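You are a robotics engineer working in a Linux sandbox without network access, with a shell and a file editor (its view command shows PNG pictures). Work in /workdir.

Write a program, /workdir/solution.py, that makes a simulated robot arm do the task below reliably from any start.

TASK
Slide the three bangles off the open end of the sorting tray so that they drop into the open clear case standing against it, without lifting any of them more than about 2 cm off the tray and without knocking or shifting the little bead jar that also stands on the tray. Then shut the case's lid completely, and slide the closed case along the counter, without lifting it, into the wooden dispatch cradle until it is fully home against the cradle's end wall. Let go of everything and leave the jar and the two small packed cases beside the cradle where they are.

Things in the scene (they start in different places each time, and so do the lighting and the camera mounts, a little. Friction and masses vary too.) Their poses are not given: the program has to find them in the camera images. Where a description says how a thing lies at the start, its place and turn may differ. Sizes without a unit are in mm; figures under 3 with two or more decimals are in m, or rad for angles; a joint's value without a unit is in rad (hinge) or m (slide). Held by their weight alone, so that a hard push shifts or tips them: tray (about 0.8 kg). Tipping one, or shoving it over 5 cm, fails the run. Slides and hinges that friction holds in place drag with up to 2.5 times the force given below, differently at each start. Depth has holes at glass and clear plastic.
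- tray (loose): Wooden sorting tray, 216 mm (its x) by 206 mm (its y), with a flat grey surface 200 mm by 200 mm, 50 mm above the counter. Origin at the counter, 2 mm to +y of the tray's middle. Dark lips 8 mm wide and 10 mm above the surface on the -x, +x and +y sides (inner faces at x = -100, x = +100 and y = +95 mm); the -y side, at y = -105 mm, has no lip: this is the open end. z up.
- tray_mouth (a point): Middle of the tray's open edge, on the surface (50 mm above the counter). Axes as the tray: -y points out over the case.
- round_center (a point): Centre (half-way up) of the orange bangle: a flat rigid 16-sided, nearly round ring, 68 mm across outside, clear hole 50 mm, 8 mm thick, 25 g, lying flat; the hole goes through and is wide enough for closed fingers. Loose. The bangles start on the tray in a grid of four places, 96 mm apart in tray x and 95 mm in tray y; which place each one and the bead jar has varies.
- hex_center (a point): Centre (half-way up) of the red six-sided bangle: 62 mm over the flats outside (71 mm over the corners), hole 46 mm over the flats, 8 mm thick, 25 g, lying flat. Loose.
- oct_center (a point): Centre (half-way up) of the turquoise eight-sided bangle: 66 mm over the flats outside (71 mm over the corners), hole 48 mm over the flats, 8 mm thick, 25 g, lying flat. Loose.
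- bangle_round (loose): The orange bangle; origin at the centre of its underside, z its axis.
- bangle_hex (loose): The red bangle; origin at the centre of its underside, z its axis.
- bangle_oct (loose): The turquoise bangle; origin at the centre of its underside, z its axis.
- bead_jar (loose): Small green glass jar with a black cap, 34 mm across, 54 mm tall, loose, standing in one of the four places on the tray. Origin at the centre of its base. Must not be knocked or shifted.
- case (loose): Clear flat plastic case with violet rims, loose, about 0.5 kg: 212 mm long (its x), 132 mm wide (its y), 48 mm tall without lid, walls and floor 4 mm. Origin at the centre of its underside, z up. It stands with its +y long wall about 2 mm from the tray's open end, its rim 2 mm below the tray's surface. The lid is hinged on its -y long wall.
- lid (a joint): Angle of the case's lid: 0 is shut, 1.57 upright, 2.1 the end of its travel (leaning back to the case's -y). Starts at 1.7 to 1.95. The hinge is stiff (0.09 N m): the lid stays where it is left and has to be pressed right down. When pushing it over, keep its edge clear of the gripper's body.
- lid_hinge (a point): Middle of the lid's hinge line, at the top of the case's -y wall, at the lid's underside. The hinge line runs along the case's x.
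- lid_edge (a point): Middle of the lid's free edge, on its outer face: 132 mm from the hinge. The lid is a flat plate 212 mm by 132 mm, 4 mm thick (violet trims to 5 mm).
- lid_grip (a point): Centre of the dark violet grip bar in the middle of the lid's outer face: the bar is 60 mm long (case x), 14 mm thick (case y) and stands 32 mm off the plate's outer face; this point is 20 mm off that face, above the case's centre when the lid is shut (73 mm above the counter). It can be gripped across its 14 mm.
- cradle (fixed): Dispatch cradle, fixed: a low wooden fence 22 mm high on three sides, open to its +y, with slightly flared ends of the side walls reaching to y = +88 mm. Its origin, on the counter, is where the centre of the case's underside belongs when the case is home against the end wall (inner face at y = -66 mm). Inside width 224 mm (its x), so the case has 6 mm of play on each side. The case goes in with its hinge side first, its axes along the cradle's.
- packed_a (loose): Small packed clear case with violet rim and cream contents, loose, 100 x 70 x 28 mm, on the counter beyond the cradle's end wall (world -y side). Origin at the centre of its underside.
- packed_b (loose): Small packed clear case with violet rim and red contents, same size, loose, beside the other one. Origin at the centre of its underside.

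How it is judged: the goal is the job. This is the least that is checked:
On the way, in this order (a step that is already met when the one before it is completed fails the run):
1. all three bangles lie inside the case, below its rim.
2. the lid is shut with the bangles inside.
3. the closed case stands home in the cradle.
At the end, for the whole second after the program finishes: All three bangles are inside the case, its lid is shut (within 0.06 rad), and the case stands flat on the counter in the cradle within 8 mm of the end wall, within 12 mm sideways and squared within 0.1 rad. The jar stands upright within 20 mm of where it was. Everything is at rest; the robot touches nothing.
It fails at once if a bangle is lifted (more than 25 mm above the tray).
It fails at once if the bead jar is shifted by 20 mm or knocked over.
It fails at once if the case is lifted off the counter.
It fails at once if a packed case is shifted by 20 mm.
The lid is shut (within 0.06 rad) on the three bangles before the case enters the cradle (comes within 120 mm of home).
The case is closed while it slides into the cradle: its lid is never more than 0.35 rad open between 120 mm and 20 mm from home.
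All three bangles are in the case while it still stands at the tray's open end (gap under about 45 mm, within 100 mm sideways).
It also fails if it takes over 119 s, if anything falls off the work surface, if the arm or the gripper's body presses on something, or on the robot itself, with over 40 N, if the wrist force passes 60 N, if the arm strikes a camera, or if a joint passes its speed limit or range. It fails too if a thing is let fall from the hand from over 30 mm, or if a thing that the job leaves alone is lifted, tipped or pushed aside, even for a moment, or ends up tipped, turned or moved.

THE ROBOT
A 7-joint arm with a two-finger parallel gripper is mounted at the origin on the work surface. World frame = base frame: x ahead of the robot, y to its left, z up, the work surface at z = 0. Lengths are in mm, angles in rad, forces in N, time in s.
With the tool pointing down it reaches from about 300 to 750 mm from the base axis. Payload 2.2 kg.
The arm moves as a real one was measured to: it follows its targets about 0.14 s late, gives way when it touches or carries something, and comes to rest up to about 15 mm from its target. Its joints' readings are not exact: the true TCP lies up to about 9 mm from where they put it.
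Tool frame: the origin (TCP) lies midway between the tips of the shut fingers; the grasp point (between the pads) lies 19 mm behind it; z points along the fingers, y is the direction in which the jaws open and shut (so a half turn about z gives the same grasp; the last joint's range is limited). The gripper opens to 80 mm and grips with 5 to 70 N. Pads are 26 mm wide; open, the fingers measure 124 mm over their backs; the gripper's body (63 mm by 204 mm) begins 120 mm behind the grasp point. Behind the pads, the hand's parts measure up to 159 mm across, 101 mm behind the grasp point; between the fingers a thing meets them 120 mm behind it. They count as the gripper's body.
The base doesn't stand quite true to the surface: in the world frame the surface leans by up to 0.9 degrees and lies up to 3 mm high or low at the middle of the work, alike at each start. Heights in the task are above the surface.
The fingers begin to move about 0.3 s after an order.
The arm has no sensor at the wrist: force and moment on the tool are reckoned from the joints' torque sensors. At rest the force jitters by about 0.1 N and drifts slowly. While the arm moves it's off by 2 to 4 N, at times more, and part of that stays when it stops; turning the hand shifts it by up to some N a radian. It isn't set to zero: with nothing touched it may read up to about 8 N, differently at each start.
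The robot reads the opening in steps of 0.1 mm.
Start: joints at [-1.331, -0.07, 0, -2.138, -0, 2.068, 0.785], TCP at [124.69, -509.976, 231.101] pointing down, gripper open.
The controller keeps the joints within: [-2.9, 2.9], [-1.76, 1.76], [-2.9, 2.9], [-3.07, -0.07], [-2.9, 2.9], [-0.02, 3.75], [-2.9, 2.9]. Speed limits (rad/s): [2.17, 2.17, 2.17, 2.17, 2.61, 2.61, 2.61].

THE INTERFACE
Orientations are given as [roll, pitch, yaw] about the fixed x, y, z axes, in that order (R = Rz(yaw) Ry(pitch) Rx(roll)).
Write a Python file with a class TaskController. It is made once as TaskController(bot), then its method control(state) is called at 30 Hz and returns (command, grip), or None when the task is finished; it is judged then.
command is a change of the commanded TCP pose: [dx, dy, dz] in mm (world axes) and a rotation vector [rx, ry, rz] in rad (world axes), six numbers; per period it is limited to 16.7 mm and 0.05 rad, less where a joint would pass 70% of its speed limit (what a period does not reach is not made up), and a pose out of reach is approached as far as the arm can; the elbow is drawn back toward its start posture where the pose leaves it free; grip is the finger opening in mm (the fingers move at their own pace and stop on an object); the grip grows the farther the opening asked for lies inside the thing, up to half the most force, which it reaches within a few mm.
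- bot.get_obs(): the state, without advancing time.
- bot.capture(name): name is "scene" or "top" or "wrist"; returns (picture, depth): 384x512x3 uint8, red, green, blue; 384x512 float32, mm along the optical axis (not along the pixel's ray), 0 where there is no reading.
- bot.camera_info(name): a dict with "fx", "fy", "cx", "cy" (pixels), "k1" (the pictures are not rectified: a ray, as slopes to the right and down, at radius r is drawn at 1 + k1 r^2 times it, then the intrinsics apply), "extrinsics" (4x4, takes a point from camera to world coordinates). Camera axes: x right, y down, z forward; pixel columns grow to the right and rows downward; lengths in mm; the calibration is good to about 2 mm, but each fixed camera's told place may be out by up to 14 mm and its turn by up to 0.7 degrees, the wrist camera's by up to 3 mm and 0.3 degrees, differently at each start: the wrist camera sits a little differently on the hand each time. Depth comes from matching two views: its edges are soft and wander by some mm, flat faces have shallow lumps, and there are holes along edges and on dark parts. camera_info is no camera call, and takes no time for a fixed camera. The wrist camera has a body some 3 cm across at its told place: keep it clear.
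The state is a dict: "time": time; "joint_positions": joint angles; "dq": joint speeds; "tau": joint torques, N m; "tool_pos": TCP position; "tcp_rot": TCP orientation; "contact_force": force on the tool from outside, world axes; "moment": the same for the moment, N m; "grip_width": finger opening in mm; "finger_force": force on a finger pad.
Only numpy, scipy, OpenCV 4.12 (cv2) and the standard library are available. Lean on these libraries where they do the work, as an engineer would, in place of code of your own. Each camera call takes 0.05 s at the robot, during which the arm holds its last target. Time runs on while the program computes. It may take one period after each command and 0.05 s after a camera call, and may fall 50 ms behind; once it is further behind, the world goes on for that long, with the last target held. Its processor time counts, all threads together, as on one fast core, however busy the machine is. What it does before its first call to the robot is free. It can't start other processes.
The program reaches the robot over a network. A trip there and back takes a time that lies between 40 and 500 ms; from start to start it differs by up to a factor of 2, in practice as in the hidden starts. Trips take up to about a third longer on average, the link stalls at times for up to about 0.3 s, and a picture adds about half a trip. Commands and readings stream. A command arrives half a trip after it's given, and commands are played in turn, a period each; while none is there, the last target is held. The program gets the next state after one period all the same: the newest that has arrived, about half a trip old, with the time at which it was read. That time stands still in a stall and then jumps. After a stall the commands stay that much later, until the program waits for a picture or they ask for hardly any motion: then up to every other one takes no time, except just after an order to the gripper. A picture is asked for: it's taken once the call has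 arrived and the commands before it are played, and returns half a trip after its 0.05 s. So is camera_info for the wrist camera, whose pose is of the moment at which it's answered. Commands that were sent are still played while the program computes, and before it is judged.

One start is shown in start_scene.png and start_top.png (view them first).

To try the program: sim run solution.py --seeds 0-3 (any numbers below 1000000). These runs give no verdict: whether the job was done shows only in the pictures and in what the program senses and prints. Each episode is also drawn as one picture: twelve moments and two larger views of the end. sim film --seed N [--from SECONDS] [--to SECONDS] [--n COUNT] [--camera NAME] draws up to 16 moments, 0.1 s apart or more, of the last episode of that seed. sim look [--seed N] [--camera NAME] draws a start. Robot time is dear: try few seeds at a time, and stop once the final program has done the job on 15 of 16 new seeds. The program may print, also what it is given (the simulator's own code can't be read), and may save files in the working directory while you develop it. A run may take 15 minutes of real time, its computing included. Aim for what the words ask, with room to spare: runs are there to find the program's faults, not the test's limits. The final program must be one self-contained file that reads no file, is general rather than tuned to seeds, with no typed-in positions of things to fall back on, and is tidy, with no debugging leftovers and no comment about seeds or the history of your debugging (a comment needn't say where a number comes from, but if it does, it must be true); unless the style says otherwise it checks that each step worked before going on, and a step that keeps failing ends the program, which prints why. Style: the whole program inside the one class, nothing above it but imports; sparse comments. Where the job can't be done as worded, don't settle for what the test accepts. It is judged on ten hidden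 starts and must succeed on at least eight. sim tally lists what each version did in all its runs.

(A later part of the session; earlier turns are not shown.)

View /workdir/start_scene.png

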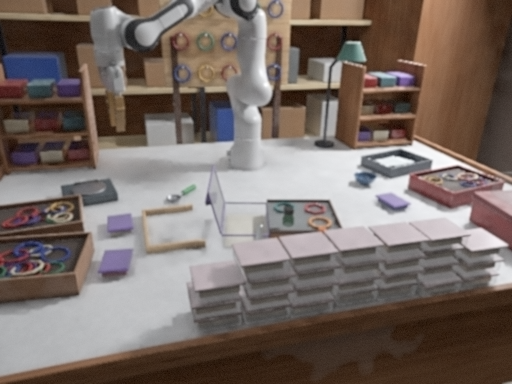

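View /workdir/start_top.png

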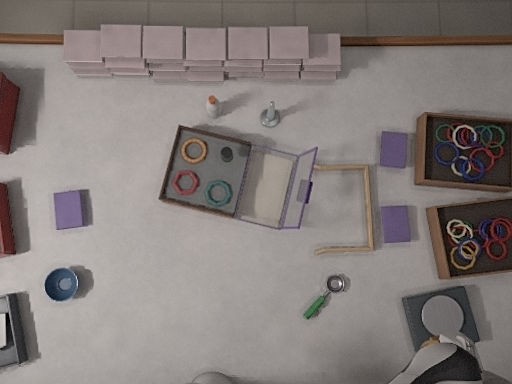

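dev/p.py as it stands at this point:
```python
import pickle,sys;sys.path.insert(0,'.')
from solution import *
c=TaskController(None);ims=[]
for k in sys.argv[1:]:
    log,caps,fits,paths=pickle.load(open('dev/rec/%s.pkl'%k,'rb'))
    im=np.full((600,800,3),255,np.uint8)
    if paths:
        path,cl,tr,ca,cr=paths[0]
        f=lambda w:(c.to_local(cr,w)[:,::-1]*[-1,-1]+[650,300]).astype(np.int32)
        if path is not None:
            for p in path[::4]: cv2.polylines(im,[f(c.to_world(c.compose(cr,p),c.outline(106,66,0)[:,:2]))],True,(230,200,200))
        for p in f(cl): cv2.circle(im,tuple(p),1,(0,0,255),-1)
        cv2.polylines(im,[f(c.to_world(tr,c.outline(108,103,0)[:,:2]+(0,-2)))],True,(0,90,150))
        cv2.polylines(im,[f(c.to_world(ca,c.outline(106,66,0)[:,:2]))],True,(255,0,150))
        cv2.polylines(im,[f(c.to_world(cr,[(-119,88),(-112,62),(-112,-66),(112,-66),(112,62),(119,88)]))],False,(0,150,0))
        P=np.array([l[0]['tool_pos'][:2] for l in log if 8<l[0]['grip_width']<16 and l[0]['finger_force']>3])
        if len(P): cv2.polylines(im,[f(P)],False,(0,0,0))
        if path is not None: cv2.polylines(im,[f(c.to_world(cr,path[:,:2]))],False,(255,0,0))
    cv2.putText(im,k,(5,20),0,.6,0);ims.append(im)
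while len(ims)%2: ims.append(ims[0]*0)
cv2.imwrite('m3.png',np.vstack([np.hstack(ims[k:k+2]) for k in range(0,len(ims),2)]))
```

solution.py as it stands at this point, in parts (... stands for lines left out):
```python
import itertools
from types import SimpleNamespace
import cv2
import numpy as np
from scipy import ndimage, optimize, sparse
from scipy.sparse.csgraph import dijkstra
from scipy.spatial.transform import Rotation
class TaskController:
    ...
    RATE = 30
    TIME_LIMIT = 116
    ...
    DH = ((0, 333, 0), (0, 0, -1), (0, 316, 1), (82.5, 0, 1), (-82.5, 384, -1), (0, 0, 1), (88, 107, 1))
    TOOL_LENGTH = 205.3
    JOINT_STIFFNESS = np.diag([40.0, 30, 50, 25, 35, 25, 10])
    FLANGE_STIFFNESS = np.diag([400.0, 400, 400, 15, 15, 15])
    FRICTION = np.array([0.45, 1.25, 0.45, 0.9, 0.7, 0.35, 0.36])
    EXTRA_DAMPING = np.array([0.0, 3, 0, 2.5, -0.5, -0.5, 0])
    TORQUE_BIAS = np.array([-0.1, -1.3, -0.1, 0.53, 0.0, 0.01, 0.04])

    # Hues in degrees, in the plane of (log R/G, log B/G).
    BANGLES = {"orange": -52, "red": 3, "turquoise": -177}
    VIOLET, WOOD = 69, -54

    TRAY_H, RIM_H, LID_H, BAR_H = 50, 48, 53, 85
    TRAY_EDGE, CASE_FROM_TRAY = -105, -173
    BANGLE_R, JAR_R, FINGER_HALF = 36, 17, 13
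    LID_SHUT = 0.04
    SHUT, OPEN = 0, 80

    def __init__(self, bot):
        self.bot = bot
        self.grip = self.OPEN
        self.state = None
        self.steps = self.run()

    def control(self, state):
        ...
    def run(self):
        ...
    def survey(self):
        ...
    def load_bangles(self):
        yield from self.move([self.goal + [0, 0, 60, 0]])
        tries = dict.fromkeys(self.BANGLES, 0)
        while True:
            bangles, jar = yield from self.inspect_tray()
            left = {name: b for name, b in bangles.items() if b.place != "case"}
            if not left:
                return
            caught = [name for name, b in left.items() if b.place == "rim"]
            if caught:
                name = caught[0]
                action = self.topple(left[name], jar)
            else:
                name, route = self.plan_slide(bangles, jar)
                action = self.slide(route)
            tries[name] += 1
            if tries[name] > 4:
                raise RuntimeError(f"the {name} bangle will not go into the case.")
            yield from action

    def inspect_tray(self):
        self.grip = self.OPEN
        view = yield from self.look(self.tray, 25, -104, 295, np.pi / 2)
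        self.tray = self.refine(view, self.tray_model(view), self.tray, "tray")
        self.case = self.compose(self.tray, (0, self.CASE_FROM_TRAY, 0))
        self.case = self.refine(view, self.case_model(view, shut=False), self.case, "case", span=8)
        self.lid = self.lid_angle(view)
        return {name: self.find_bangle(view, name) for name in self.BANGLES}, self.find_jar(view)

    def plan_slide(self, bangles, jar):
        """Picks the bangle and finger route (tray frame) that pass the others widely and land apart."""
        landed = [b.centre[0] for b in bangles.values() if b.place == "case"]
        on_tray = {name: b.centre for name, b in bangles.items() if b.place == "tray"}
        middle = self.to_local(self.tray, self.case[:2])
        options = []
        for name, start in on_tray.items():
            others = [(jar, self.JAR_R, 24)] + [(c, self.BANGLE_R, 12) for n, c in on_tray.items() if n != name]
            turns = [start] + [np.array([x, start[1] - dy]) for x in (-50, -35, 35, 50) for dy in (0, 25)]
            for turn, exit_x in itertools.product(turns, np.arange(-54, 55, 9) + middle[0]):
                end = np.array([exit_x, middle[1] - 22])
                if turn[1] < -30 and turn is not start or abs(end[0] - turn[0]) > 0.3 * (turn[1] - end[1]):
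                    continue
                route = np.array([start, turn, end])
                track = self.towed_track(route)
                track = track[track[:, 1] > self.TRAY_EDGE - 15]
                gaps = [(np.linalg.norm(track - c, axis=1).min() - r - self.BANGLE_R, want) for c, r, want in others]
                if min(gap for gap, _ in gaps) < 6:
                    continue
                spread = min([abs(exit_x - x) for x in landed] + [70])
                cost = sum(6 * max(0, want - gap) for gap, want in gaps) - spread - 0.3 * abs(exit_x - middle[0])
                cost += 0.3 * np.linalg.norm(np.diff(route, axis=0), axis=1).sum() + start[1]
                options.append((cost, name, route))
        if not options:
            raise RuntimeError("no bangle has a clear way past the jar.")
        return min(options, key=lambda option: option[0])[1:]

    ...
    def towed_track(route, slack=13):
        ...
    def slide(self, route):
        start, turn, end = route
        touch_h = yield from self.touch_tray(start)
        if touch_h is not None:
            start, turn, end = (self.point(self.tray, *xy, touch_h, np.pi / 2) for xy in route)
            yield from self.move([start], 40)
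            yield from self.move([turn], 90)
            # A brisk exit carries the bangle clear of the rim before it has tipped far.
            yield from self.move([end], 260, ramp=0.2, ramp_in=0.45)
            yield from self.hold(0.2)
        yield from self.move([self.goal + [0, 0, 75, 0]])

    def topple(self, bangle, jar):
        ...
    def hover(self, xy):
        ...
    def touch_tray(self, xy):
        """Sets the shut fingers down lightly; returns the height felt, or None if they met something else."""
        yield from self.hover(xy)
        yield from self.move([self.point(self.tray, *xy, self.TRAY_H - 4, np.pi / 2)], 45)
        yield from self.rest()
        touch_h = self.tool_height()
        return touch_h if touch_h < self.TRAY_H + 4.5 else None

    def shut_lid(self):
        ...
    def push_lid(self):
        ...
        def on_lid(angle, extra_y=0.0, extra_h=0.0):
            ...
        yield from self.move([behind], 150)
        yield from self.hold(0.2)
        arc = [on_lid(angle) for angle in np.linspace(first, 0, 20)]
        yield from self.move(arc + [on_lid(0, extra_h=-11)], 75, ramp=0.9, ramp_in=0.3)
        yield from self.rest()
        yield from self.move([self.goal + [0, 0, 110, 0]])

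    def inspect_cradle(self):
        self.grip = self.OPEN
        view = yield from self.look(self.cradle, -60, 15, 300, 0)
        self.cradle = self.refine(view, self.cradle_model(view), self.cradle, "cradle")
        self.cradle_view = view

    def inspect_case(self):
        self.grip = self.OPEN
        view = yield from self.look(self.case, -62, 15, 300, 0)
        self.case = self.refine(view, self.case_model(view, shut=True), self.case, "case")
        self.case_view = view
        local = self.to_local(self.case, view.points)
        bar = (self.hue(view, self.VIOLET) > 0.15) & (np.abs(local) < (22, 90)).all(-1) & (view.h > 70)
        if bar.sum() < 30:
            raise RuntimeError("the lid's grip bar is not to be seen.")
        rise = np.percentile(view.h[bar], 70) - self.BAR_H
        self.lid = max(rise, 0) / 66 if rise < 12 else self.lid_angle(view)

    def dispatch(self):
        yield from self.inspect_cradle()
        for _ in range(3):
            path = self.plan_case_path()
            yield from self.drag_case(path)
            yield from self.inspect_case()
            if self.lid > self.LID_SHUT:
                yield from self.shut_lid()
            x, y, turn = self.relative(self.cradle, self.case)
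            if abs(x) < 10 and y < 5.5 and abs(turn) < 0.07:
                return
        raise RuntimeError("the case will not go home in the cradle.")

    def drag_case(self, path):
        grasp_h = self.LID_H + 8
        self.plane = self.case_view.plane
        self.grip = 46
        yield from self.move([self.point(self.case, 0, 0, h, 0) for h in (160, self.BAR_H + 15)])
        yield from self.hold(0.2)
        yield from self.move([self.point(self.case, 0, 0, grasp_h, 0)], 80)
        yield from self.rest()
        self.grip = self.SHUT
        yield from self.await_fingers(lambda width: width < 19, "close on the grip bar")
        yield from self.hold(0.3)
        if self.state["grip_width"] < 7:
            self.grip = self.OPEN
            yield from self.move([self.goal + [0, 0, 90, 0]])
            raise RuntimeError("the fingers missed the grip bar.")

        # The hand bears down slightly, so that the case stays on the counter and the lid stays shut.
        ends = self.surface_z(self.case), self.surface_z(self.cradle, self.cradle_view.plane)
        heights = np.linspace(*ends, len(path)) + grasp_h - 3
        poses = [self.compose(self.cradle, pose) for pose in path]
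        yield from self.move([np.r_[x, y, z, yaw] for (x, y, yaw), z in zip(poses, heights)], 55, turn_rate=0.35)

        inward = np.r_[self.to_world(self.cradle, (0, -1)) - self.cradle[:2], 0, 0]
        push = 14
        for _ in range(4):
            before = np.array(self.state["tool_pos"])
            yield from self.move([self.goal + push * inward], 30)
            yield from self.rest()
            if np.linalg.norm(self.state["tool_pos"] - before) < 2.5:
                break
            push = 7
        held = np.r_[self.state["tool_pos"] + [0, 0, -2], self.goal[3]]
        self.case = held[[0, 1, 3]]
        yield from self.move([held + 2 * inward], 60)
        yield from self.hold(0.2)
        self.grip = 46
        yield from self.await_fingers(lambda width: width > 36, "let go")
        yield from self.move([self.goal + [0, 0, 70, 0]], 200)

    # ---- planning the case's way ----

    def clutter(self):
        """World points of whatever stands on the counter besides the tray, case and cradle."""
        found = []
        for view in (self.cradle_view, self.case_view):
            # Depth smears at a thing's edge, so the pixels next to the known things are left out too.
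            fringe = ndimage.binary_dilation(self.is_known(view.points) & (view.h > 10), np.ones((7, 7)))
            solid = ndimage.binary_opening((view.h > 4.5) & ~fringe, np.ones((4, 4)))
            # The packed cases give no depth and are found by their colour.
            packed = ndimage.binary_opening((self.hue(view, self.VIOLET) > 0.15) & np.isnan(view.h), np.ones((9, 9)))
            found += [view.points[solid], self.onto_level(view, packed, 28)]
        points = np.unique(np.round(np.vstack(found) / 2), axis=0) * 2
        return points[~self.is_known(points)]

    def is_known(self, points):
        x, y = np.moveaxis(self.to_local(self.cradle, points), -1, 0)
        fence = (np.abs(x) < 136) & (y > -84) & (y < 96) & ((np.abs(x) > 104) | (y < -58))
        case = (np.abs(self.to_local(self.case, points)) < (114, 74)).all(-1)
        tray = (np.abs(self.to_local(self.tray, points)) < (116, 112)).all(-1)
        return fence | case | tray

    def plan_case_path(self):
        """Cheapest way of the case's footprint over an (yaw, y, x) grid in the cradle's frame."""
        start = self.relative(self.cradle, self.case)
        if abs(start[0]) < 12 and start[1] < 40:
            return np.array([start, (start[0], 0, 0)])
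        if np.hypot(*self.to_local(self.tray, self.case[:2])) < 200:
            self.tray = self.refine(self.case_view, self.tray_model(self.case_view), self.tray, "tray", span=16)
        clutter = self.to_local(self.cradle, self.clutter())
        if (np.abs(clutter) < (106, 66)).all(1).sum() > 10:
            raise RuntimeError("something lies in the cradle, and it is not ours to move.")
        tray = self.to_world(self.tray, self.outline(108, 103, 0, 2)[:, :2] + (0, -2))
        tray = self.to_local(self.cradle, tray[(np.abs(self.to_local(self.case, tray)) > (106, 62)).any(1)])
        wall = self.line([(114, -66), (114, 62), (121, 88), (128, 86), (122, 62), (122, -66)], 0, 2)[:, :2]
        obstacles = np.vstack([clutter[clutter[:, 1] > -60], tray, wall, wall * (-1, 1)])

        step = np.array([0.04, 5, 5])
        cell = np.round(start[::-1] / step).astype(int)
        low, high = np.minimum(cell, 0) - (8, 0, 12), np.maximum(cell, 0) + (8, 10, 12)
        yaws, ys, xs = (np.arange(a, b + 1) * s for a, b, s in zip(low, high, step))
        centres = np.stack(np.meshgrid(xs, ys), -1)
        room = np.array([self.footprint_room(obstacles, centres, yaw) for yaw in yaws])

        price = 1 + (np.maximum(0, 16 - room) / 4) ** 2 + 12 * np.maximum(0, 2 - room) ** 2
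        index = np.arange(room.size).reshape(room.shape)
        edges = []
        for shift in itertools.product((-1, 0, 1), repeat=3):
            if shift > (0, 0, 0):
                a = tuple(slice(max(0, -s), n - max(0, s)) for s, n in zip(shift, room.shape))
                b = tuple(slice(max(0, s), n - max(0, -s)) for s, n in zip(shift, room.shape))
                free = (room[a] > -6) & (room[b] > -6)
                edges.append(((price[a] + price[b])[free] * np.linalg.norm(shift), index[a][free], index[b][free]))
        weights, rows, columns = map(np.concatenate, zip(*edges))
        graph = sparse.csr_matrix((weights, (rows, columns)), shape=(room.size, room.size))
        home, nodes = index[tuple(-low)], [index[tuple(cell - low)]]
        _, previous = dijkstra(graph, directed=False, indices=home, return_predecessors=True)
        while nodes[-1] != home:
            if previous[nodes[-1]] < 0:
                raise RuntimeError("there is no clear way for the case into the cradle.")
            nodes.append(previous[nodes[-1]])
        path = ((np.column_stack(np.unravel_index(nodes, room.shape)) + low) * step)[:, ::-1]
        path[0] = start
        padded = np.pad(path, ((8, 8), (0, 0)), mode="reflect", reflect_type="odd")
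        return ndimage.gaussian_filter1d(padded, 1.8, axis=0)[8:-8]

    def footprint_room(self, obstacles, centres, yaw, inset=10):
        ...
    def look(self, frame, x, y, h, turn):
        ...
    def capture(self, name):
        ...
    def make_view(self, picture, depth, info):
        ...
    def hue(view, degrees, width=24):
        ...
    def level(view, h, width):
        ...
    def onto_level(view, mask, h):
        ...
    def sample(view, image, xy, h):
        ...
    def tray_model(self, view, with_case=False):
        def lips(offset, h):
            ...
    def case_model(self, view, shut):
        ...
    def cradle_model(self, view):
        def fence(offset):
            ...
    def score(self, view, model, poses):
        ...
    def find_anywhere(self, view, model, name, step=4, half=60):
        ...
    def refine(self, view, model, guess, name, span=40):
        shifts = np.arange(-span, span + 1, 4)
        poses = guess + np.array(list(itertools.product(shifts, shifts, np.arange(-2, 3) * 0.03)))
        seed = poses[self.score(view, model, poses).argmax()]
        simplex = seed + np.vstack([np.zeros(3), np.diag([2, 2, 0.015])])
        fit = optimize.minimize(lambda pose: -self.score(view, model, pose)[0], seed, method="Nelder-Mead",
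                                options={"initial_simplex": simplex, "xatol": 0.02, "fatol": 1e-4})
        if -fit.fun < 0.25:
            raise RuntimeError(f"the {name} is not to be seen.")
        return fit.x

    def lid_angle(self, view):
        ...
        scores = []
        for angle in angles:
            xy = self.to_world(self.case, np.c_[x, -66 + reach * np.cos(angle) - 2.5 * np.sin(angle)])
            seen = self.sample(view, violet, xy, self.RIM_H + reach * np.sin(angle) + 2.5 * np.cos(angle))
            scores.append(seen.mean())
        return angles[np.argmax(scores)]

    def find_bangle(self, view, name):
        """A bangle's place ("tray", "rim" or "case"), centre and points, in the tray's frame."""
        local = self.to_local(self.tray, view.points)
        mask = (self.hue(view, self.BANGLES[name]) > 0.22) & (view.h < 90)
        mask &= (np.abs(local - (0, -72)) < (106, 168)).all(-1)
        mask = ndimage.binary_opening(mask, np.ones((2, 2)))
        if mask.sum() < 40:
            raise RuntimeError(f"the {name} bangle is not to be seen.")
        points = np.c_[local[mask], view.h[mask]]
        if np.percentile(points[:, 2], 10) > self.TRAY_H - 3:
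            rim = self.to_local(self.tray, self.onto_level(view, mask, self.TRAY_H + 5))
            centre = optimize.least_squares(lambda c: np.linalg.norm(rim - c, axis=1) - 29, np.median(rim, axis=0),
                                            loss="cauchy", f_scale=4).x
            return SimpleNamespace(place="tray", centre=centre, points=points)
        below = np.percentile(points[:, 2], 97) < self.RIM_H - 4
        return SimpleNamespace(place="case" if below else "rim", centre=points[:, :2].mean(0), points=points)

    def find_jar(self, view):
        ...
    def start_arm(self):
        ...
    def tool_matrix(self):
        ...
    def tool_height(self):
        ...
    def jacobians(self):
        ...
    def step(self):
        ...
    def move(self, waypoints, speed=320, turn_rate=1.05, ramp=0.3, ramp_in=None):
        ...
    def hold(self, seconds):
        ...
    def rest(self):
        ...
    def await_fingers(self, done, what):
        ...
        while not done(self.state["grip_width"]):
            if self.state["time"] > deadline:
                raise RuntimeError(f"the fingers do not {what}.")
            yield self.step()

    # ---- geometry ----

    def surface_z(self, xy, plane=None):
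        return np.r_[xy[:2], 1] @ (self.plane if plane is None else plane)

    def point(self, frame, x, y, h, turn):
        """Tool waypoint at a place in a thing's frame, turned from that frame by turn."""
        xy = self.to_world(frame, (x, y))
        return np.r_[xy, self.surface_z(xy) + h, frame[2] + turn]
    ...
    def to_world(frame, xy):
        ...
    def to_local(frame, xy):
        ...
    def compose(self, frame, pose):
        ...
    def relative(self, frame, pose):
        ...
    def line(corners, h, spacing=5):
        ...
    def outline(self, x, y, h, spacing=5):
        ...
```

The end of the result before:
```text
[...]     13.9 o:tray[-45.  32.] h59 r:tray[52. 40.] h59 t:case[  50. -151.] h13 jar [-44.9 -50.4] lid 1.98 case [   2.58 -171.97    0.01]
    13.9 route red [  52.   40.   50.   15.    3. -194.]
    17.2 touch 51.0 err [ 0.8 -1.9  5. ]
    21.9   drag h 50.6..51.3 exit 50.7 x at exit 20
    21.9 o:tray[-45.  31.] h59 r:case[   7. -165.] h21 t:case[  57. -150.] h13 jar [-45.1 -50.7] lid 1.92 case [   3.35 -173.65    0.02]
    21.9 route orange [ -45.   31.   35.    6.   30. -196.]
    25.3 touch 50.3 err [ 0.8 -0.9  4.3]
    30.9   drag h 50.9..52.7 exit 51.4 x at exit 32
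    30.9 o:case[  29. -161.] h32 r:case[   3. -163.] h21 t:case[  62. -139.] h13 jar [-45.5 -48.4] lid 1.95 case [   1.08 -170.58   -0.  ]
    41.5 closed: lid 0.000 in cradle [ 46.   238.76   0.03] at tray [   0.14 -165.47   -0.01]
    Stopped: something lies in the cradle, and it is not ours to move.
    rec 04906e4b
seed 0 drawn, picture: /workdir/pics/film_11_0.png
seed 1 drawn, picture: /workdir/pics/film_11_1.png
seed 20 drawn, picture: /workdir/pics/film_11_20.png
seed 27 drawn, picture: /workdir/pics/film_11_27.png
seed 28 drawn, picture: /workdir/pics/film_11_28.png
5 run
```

```bash
cd /workdir && python3 dev/p.py 04220855 0435ef8c 040fa9cd 04906e4b;  python3 dev/v.py 0435ef8c 0,4,5,6
```

View /workdir/m3.png

View /workdir/m.png

View /workdir/pics/film_11_0.png

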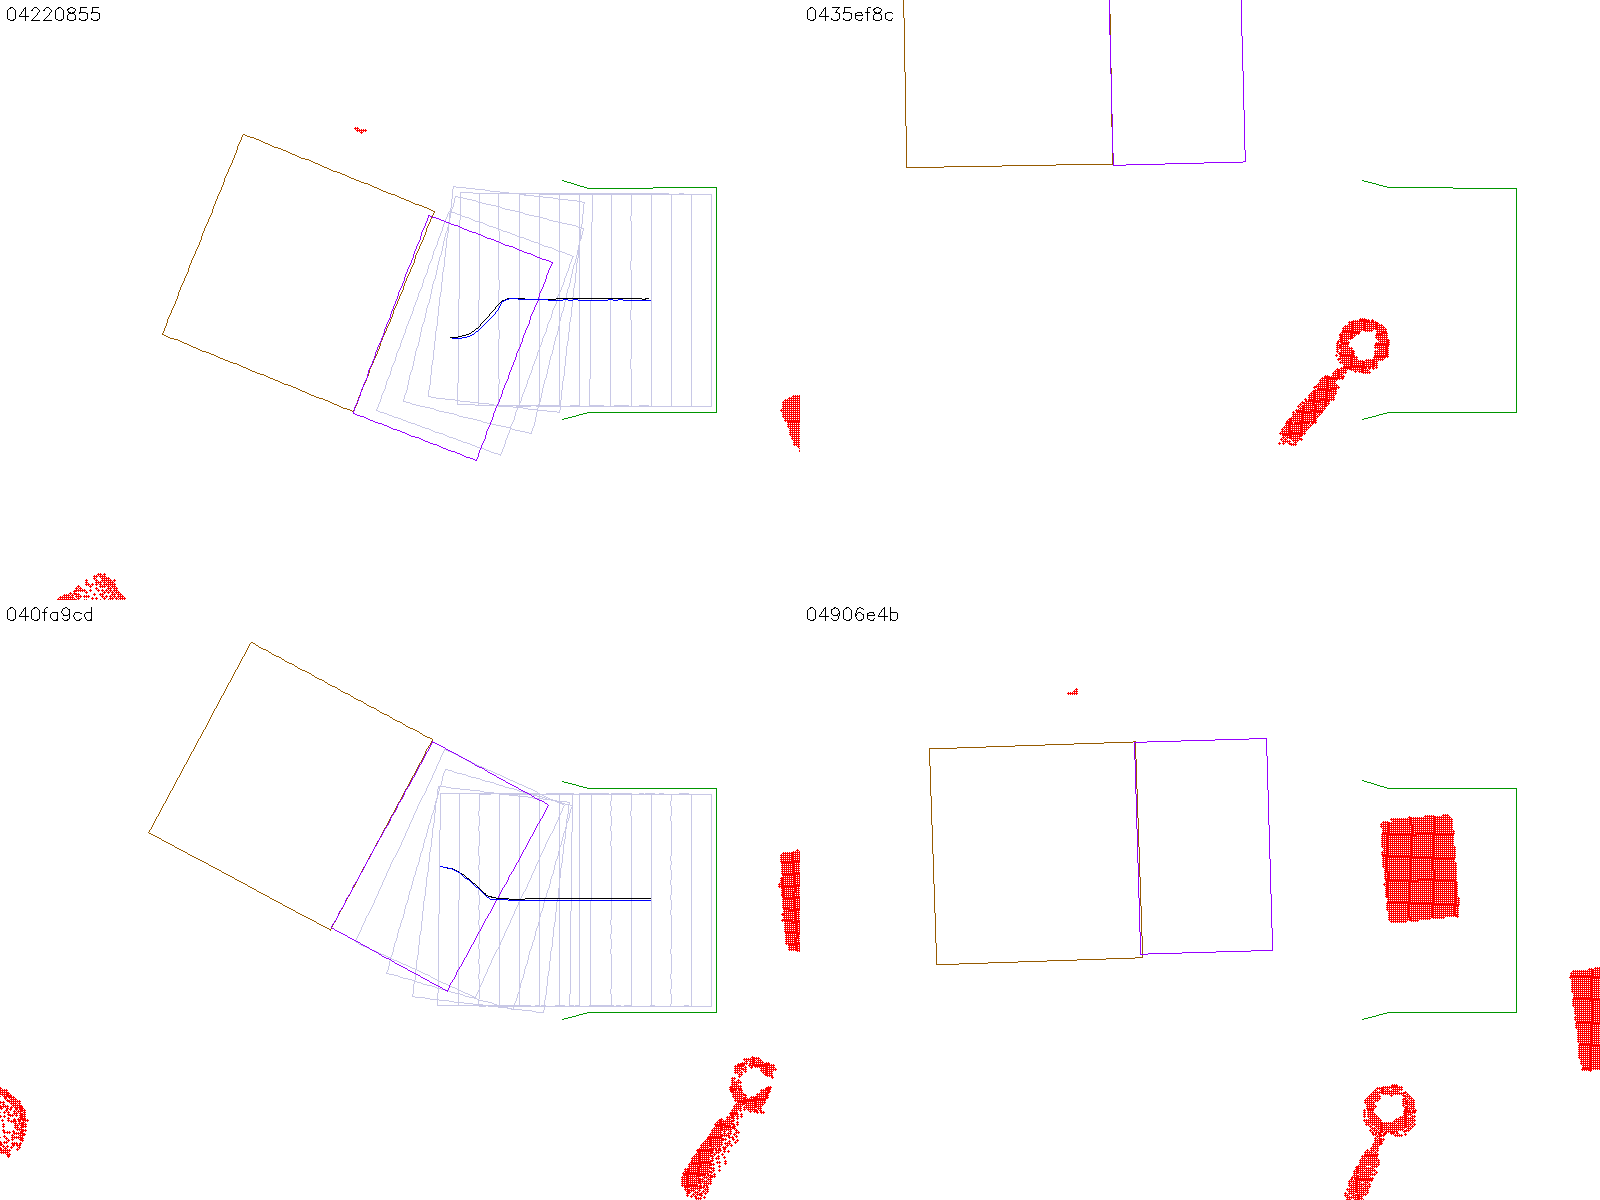

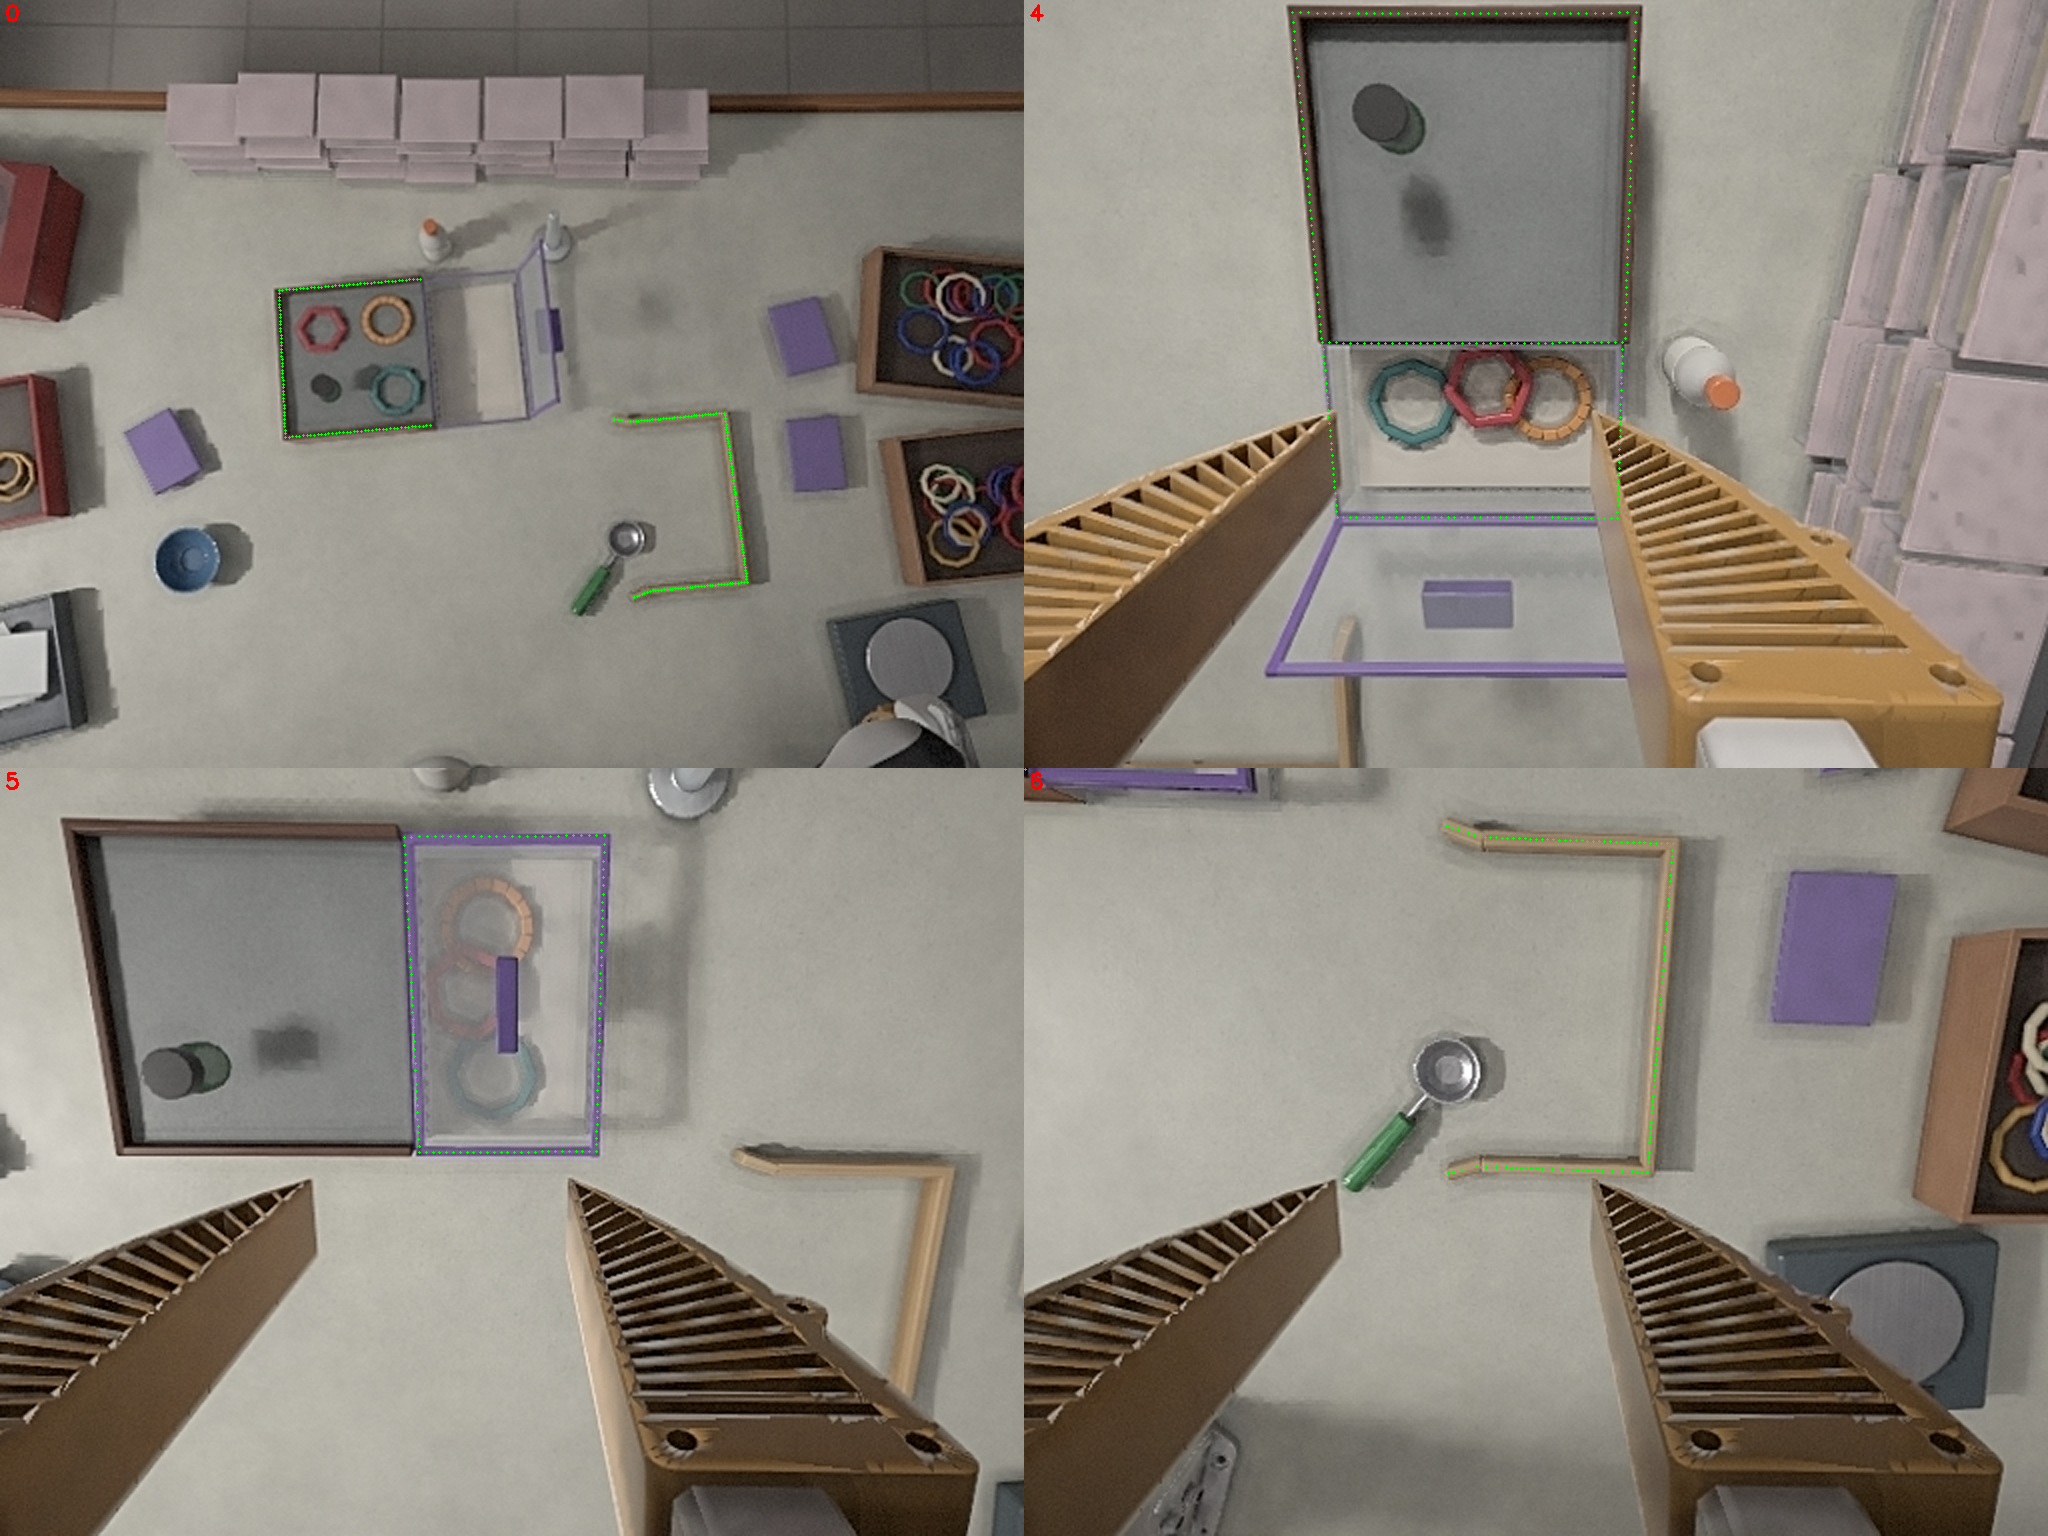

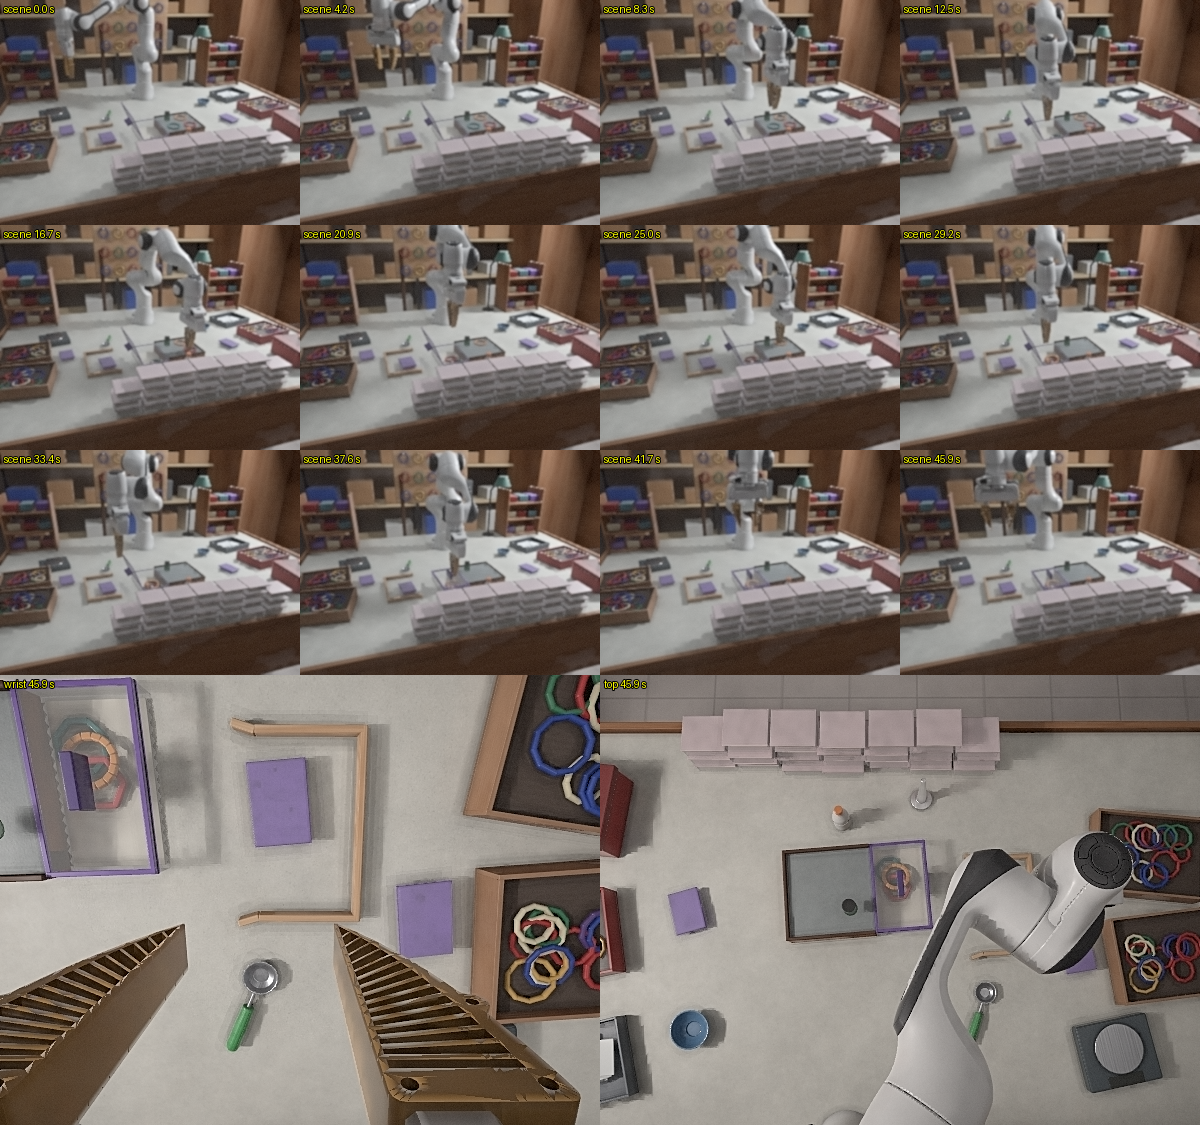

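```bash
cd /workdir && python3 - <<'E'
s=open('solution.py').read()
def rep(a,b):
    global s
    assert s.count(a)==1,a
    s=s.replace(a,b)
def between(a,b,new):
    global s
    i=s.index(a);j=s.index(b,i);s=s[:i]+new+s[j:]
between("    def inspect_cradle","    def is_known",'''    def inspect_case(self):
        """Measures the case's pose and, from the height of the grip bar, how far its lid is open."""
        self.grip = self.OPEN
        view = self.case_view = yield from self.look(self.case, -62, 15, 300, 0)
        middle = (np.abs(self.to_local(self.case, view.points)) < (45, 35)).all(-1)
        bar = (self.hue(view, self.VIOLET) > 0.15) & middle & (view.h > 70)
        rise = np.percentile(view.h[bar], 70) - self.BAR_H if bar.sum() > 30 else np.inf
        if rise < 12:
            self.case = self.refine(view, self.case_model(view, shut=True), self.case, "case")
            self.lid = max(rise, 0) / 66
        else:
            self.lid = max(self.lid_angle(view), 0.2)

    def dispatch(self):
        view = yield from self.look(self.cradle, -60, 15, 300, 0)
        self.cradle = self.refine(view, self.cradle_model(view), self.cradle, "cradle")
        self.tray = self.refine(self.case_view, self.tray_model(self.case_view), self.tray, "tray", span=16)
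        clutter = self.to_local(self.cradle, self.find_clutter([self.case_view, view]))
        if (np.abs(clutter) < (106, 66)).all(1).sum() > 10:
            raise RuntimeError("something that must be left alone lies in the cradle.")
        home_z = self.surface_z(self.cradle)
        for _ in range(3):
            path = self.plan_case_path(clutter)
            yield from self.grasp_bar()
            yield from self.drag_case(path, home_z)
            yield from self.release_bar()
            yield from self.inspect_case()
            if self.lid > self.LID_SHUT:
                yield from self.shut_lid()
            x, y, turn = self.relative(self.cradle, self.case)
            if abs(x) < 10 and y < 5.5 and abs(turn) < 0.07:
                return
        raise RuntimeError("the case will not go home in the cradle.")

    def grasp_bar(self):
        self.plane = self.case_view.plane
        self.grip = self.AJAR
        yield from self.move([self.point(self.case, 0, 0, h, 0) for h in (160, self.BAR_H + 15)])
        yield from self.hold(0.2)
        yield from self.move([self.point(self.case, 0, 0, self.GRASP_H, 0)], 80)
        yield from self.rest()
        self.grip = self.SHUT
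        yield from self.await_fingers(lambda width: width < 19, "close on the grip bar")
        yield from self.hold(0.3)
        if self.state["grip_width"] < 7:
            yield from self.release_bar()
            raise RuntimeError("the fingers missed the grip bar.")

    def drag_case(self, path, home_z):
        """Slides the held case along the path and seats it; gives up the try if it jams on the way."""
        # The hand bears down slightly, so that the case stays on the counter and the lid stays shut.
        heights = np.linspace(self.surface_z(self.case), home_z, len(path)) + self.GRASP_H - 3
        poses = [self.compose(self.cradle, pose) for pose in path]
        unloaded = np.array(self.state["contact_force"])
        for command in self.move([np.r_[x, y, z, yaw] for (x, y, yaw), z in zip(poses, heights)], 55, 0.35):
            yield command
            if np.linalg.norm(self.state["contact_force"] - unloaded) > 13:
                yield from self.rest()
                return
        inward = np.r_[self.to_world(self.cradle, (0, -1)) - self.cradle[:2], 0, 0]
        for push in (12, 6, 6):
            before = np.array(self.state["tool_pos"])
            yield from self.move([self.goal + push * inward], 30)
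            yield from self.rest()
            if np.linalg.norm(self.state["tool_pos"] - before) < 2.5:
                return

    def release_bar(self):
        """Takes the push off, so that the hand does not spring forward, then lets go and rises."""
        x, y, z = self.state["tool_pos"]
        self.case = np.array([x, y, self.state["tcp_rot"][2]])
        yield from self.move([(x, y, z - 2, self.case[2])], 60)
        yield from self.hold(0.2)
        self.grip = self.AJAR
        yield from self.await_fingers(lambda width: width > self.AJAR - 10, "let go")
        yield from self.move([self.goal + [0, 0, 70, 0]], 200)

    # ---- planning the case's way ----

    def find_clutter(self, views):
        """World points of whatever stands on the counter besides the tray, case and cradle."""
        found = []
        for view in views:
            # Depth smears at a thing's edge, so the pixels next to the known things are left out too.
            fringe = ndimage.binary_dilation(self.is_known(view.points) & (view.h > 10), np.ones((7, 7)))
            solid = ndimage.binary_opening((view.h > 4.5) & ~fringe, np.ones((4, 4)))
            # The packed cases give no depth and are found by their colour.
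            packed = ndimage.binary_opening((self.hue(view, self.VIOLET) > 0.15) & np.isnan(view.h), np.ones((9, 9)))
            found += [view.points[solid], self.onto_level(view, packed, 28)]
        points = np.unique(np.round(np.vstack(found) / 2), axis=0) * 2
        return points[~self.is_known(points)]

''')
between("    def plan_case_path","        step = np.array([0.04",'''    def plan_case_path(self, clutter):
        """Cheapest way of the case's footprint over a (yaw, y, x) grid in the cradle's frame."""
        start = self.relative(self.cradle, self.case)
        if abs(start[0]) < 10 and start[1] < 40:
            return np.array([start, (start[0], 0, 0)])
        tray = self.to_world(self.tray, self.outline(108, 103, 0, 2)[:, :2] + (0, -2))
        tray = self.to_local(self.cradle, tray[(np.abs(self.to_local(self.case, tray)) > (106, 65)).any(1)])
        wall = self.line([(114, -66), (114, 62), (121, 88), (128, 86), (122, 62), (122, -66)], 0, 2)[:, :2]
        guides = np.vstack([tray, wall, wall * (-1, 1)])

''')
rep('''        room = np.array([self.footprint_room(obstacles, centres, yaw) for yaw in yaws])
''','''        # The case may graze the tray or the cradle where there is no other way, but nothing else.
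        room = np.array([np.minimum(self.footprint_room(guides, centres, yaw),
                                    self.footprint_room(clutter, centres, yaw) - 9) for yaw in yaws])
''')
rep("    SHUT, OPEN = 0, 80\n","    SHUT, AJAR, OPEN = 0, 46, 80\n")
rep("LID_H, BAR_H = 50, 48, 53, 85","LID_H, GRASP_H, BAR_H = 50, 48, 53, 61, 85")
rep("self.TRAY_H + 4.5","self.TRAY_H + 6")
rep("-fit.fun < 0.25","-fit.fun < 0.2")
rep('''    def surface_z(self, xy, plane=None):
        return np.r_[xy[:2], 1] @ (self.plane if plane is None else plane)''','''    def surface_z(self, xy):
        return np.r_[xy[:2], 1] @ self.plane''')
rep('''        while True:
            bangles, jar = yield from self.inspect_tray()
''','''        bangles = {}
        while True:
            bangles, jar = yield from self.inspect_tray(bangles)
''')
rep("def inspect_tray(self):","def inspect_tray(self, earlier):")
rep('''        return {name: self.find_bangle(view, name) for name in self.BANGLES}, self.find_jar(view)
''','''        bangles = {name: self.find_bangle(view, name, earlier.get(name)) for name in self.BANGLES}
        return bangles, self.find_jar(view)
''')
rep("def find_bangle(self, view, name):","def find_bangle(self, view, name, earlier):")
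rep('''        if mask.sum() < 40:
''','''        if mask.sum() < 40:
            if earlier and earlier.place == "case":
                return earlier  # covered by the others
''')
rep('''        start, turn, end = route
        touch_h = yield from self.touch_tray(start)
''','''        touch_h = yield from self.touch_tray(route[0])
''')
rep('''            yield from self.move([end], 260, ramp=0.2''','''            yield from self.move([end], self.EXIT_SPEED, ramp=0.2''')
rep("    LID_SHUT = 0.04\n","    LID_SHUT = 0.04\n    EXIT_SPEED = 260\n")
rep('''                if turn[1] < -30 and turn is not start or abs(end[0] - turn[0]) > 0.3 * (turn[1] - end[1]):
''','''                short_run = turn is not start and turn[1] < -30
                if short_run or abs(end[0] - turn[0]) > 0.3 * (turn[1] - end[1]):
''')
open('solution.py','w').write(s)
r=open('dev/rec.txt').read()
r=r.replace("inspect_tray(s)","inspect_tray(s,e)").replace("inspect_tray()","inspect_tray(e)")
i=r.index("    def plan_case_path");j=r.index("    def slide")
r=r[:i]+'''    def plan_case_path(s,cl):
        s._paths.append([None,s.to_world(s.cradle,cl),s.tray,s.case,s.cradle]); r=super().plan_case_path(cl); s._paths[-1][0]=r; return r
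    def drag_case(s,*a):
        n=len(s._log); yield from super().drag_case(*a); F=np.array([l[0]['contact_force'] for l in s._log[n:]]); P=np.array([l[0]['tool_pos'] for l in s._log[n:]])
        far=s.to_local(s.cradle,P[:,:2])[:,1]>8; F=F-F[0]; F=ndimage.uniform_filter1d(F,6,axis=0)
        s._p('dragged Fxy max %.1f Fz %.1f..%.1f'%(np.linalg.norm(F[far,:2],axis=1).max() if far.any() else 0,F[:,2].min(),F[:,2].max()),'end',s.to_local(s.cradle,P[-1,:2]))
'''+r[j:]
open('dev/rec.txt','w').write(r)
E
cat > dev/fault.txt <<'E'
_B2=TaskController
class TaskController(_B2):
    EXIT_SPEED=45
    nl=0; nd=0
    def push_lid(s):
        s.nl+=1
        if s.nl>1:
            yield from super().push_lid(); return
        for c in super().push_lid():
            yield c
            y=s.to_local(s.case,s.goal[:2])[1]
            if y>5 and s.goal[2]<150: break
        yield from s.move([s.goal+[0,0,110,0]])
    def drag_case(s,path,z):
        s.nd+=1
        if s.nd==1: path=path+np.clip(np.arange(len(path))/8,0,1)[:,None]*[30,0,0]
        yield from super().drag_case(path,z)
E
(cat solution.py dev/rec.txt; echo VERB=0; cat dev/fault.txt) > dev/tf.py; sim run dev/tf.py --seeds 11,13
```

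```text
seed 11: ran (87.34 s, 3.81 s of it while the program computed)
  peaks (forces smoothed over 0.04 s; joint_speed as a share of its limit): {'wrist_N': 17.72, 'joint_speed': 0.41}
  printed:
    0.4 tray [526.32 130.76] 0.143 d [0.32 0.76] score 0.91
    0.4 cradle [ 479.99 -313.91] -0.013 d [-2.01  0.09] score 0.64
    7.1 o:tray[-47.  36.] h59 r:tray[ 49. -49.] h59 t:tray[-53. -51.] h59 jar [49.5 40.8] lid 1.74 case [   0.37 -173.88   -0.01]
    7.1 route turquoise [ -53.  -51.  -53.  -51.  -54. -196.]
    10.2 touch 51.7 err [ 1.  -1.   5.7]
    16.8   drag h 52.4..53.2 exit 53.1 x at exit -53
    16.8 o:tray[-46.  37.] h59 r:tray[ 50. -48.] h59 t:case[ -48. -153.] h13 jar [49.6 42.1] lid 1.77 case [  -0.61 -173.08   -0.01]
    16.8 route red [  50.  -48.   50.  -48.   53. -195.]
    19.9 touch 52.3 err [ 0.9 -1.2  6.3]
    26.5   drag h 52.7..53.0 exit 52.7 x at exit 52
    26.5 o:tray[-46.  37.] h59 r:case[  52. -147.] h13 t:case[ -50. -152.] h13 jar [50.2 42. ] lid 1.75 case [  -1.13 -172.09    0.  ]
    26.5 route orange [ -46.   37.  -46.   37.   -1. -194.]
    29.7 touch 52.9 err [ 1.3 -1.1  6.9]
    38.4   drag h 53.6..54.1 exit 53.9 x at exit -14
    38.4 o:case[ -17. -154.] h23 r:case[  52. -146.] h13 t:case[ -56. -150.] h13 jar [49.8 43.3] lid 1.77 case [  -1.43 -169.84    0.  ]
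    46.4 closed: lid 0.690 in cradle [ 85.93 265.69   0.14] at tray [  -1.43 -169.84    0.  ]
    55.4 closed: lid 0.000 in cradle [ 81.32 269.11   0.13] at tray [  -5.51 -165.81   -0.01]
    66.9 dragged Fxy max 14.4 Fz -2.5..4.3 end [ 17.72 125.89]
    71.2 closed: lid 0.000 in cradle [ 18.91 134.32   0.19] at tray [ -69.88 -306.84    0.06]
    81.3 dragged Fxy max 4.1 Fz -2.2..0.9 end [0.69 1.71]
    85.3 closed: lid 0.000 in cradle [ 1.24 -0.68 -0.01] at tray [-105.24 -438.32   -0.14]
    Done: the shut case is home in the cradle.
    rec 049f5b96
seed 13: ran (91.57 s, 3.82 s of it while the program computed)
  peaks (forces smoothed over 0.04 s; joint_speed as a share of its limit): {'wrist_N': 18.87, 'joint_speed': 0.41}
  printed:
    0.5 tray [601.23  92.89] 0.049 d [-0.77 -1.11] score 0.92
    0.5 cradle [ 481.43 -298.12] -0.072 d [-0.57 -0.12] score 0.63
    7.1 o:tray[ 53. -49.] h59 r:tray[48. 35.] h59 t:tray[-54.  46.] h59 jar [-53.9 -50. ] lid 1.71 case [   4.45 -173.06   -0.  ]
    7.1 route orange [  53.  -49.   53.  -49.   58. -195.]
    10.2 touch 48.9 err [ 0.4 -1.7  2.9]
    16.9   drag h 49.1..49.3 exit 49.2 x at exit 56
    16.9 o:case[  58. -152.] h13 r:tray[48. 35.] h59 t:tray[-54.  46.] h59 jar [-54.5 -49.4] lid 1.72 case [   3.6  -172.78    0.  ]
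    16.9 route red [  48.   35.   48.   35.  -14. -195.]
    20.1 touch 49.3 err [ 0.6 -1.   3.3]
    29.0   drag h 48.9..49.8 exit 48.8 x at exit 6
    29.0 o:case[  59. -152.] h13 r:case[  -5. -148.] h20 t:tray[-54.  46.] h59 jar [-53.8 -49.3] lid 1.71 case [   4.32 -171.94    0.01]
    29.0 route turquoise [ -54.   46.   35.   21.   31. -194.]
    32.2 touch 49.7 err [ 0.9 -1.1  3.7]
    41.8   drag h 49.4..51.9 exit 50.2 x at exit 33
    41.8 o:case[  58. -149.] h13 r:case[ -14. -148.] h13 t:case[  53. -156.] h21 jar [-54.  -48.8] lid 1.71 case [   3.97 -171.6     0.01]
    49.6 closed: lid 0.750 in cradle [101.45 209.28   0.11] at tray [   3.97 -171.6     0.01]
    58.7 closed: lid 0.000 in cradle [100.29 209.85   0.09] at tray [   2.87 -170.93   -0.01]
    70.5 dragged Fxy max 15.7 Fz -2.4..4.6 end [ 20.13 122.85]
    75.0 closed: lid 0.014 in cradle [ 21.02 131.59   0.23] at tray [-100.42 -257.18    0.13]
    85.2 dragged Fxy max 3.3 Fz -1.5..1.4 end [0.51 1.51]
    89.3 closed: lid 0.000 in cradle [ 0.93 -0.98 -0.  ] at tray [-133.77 -387.05   -0.1 ]
    Done: the shut case is home in the cradle.
    rec 04463958
seed 11 drawn, picture: /workdir/pics/film_13_11.png
seed 13 drawn, picture: /workdir/pics/film_13_13.png
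2 run
```

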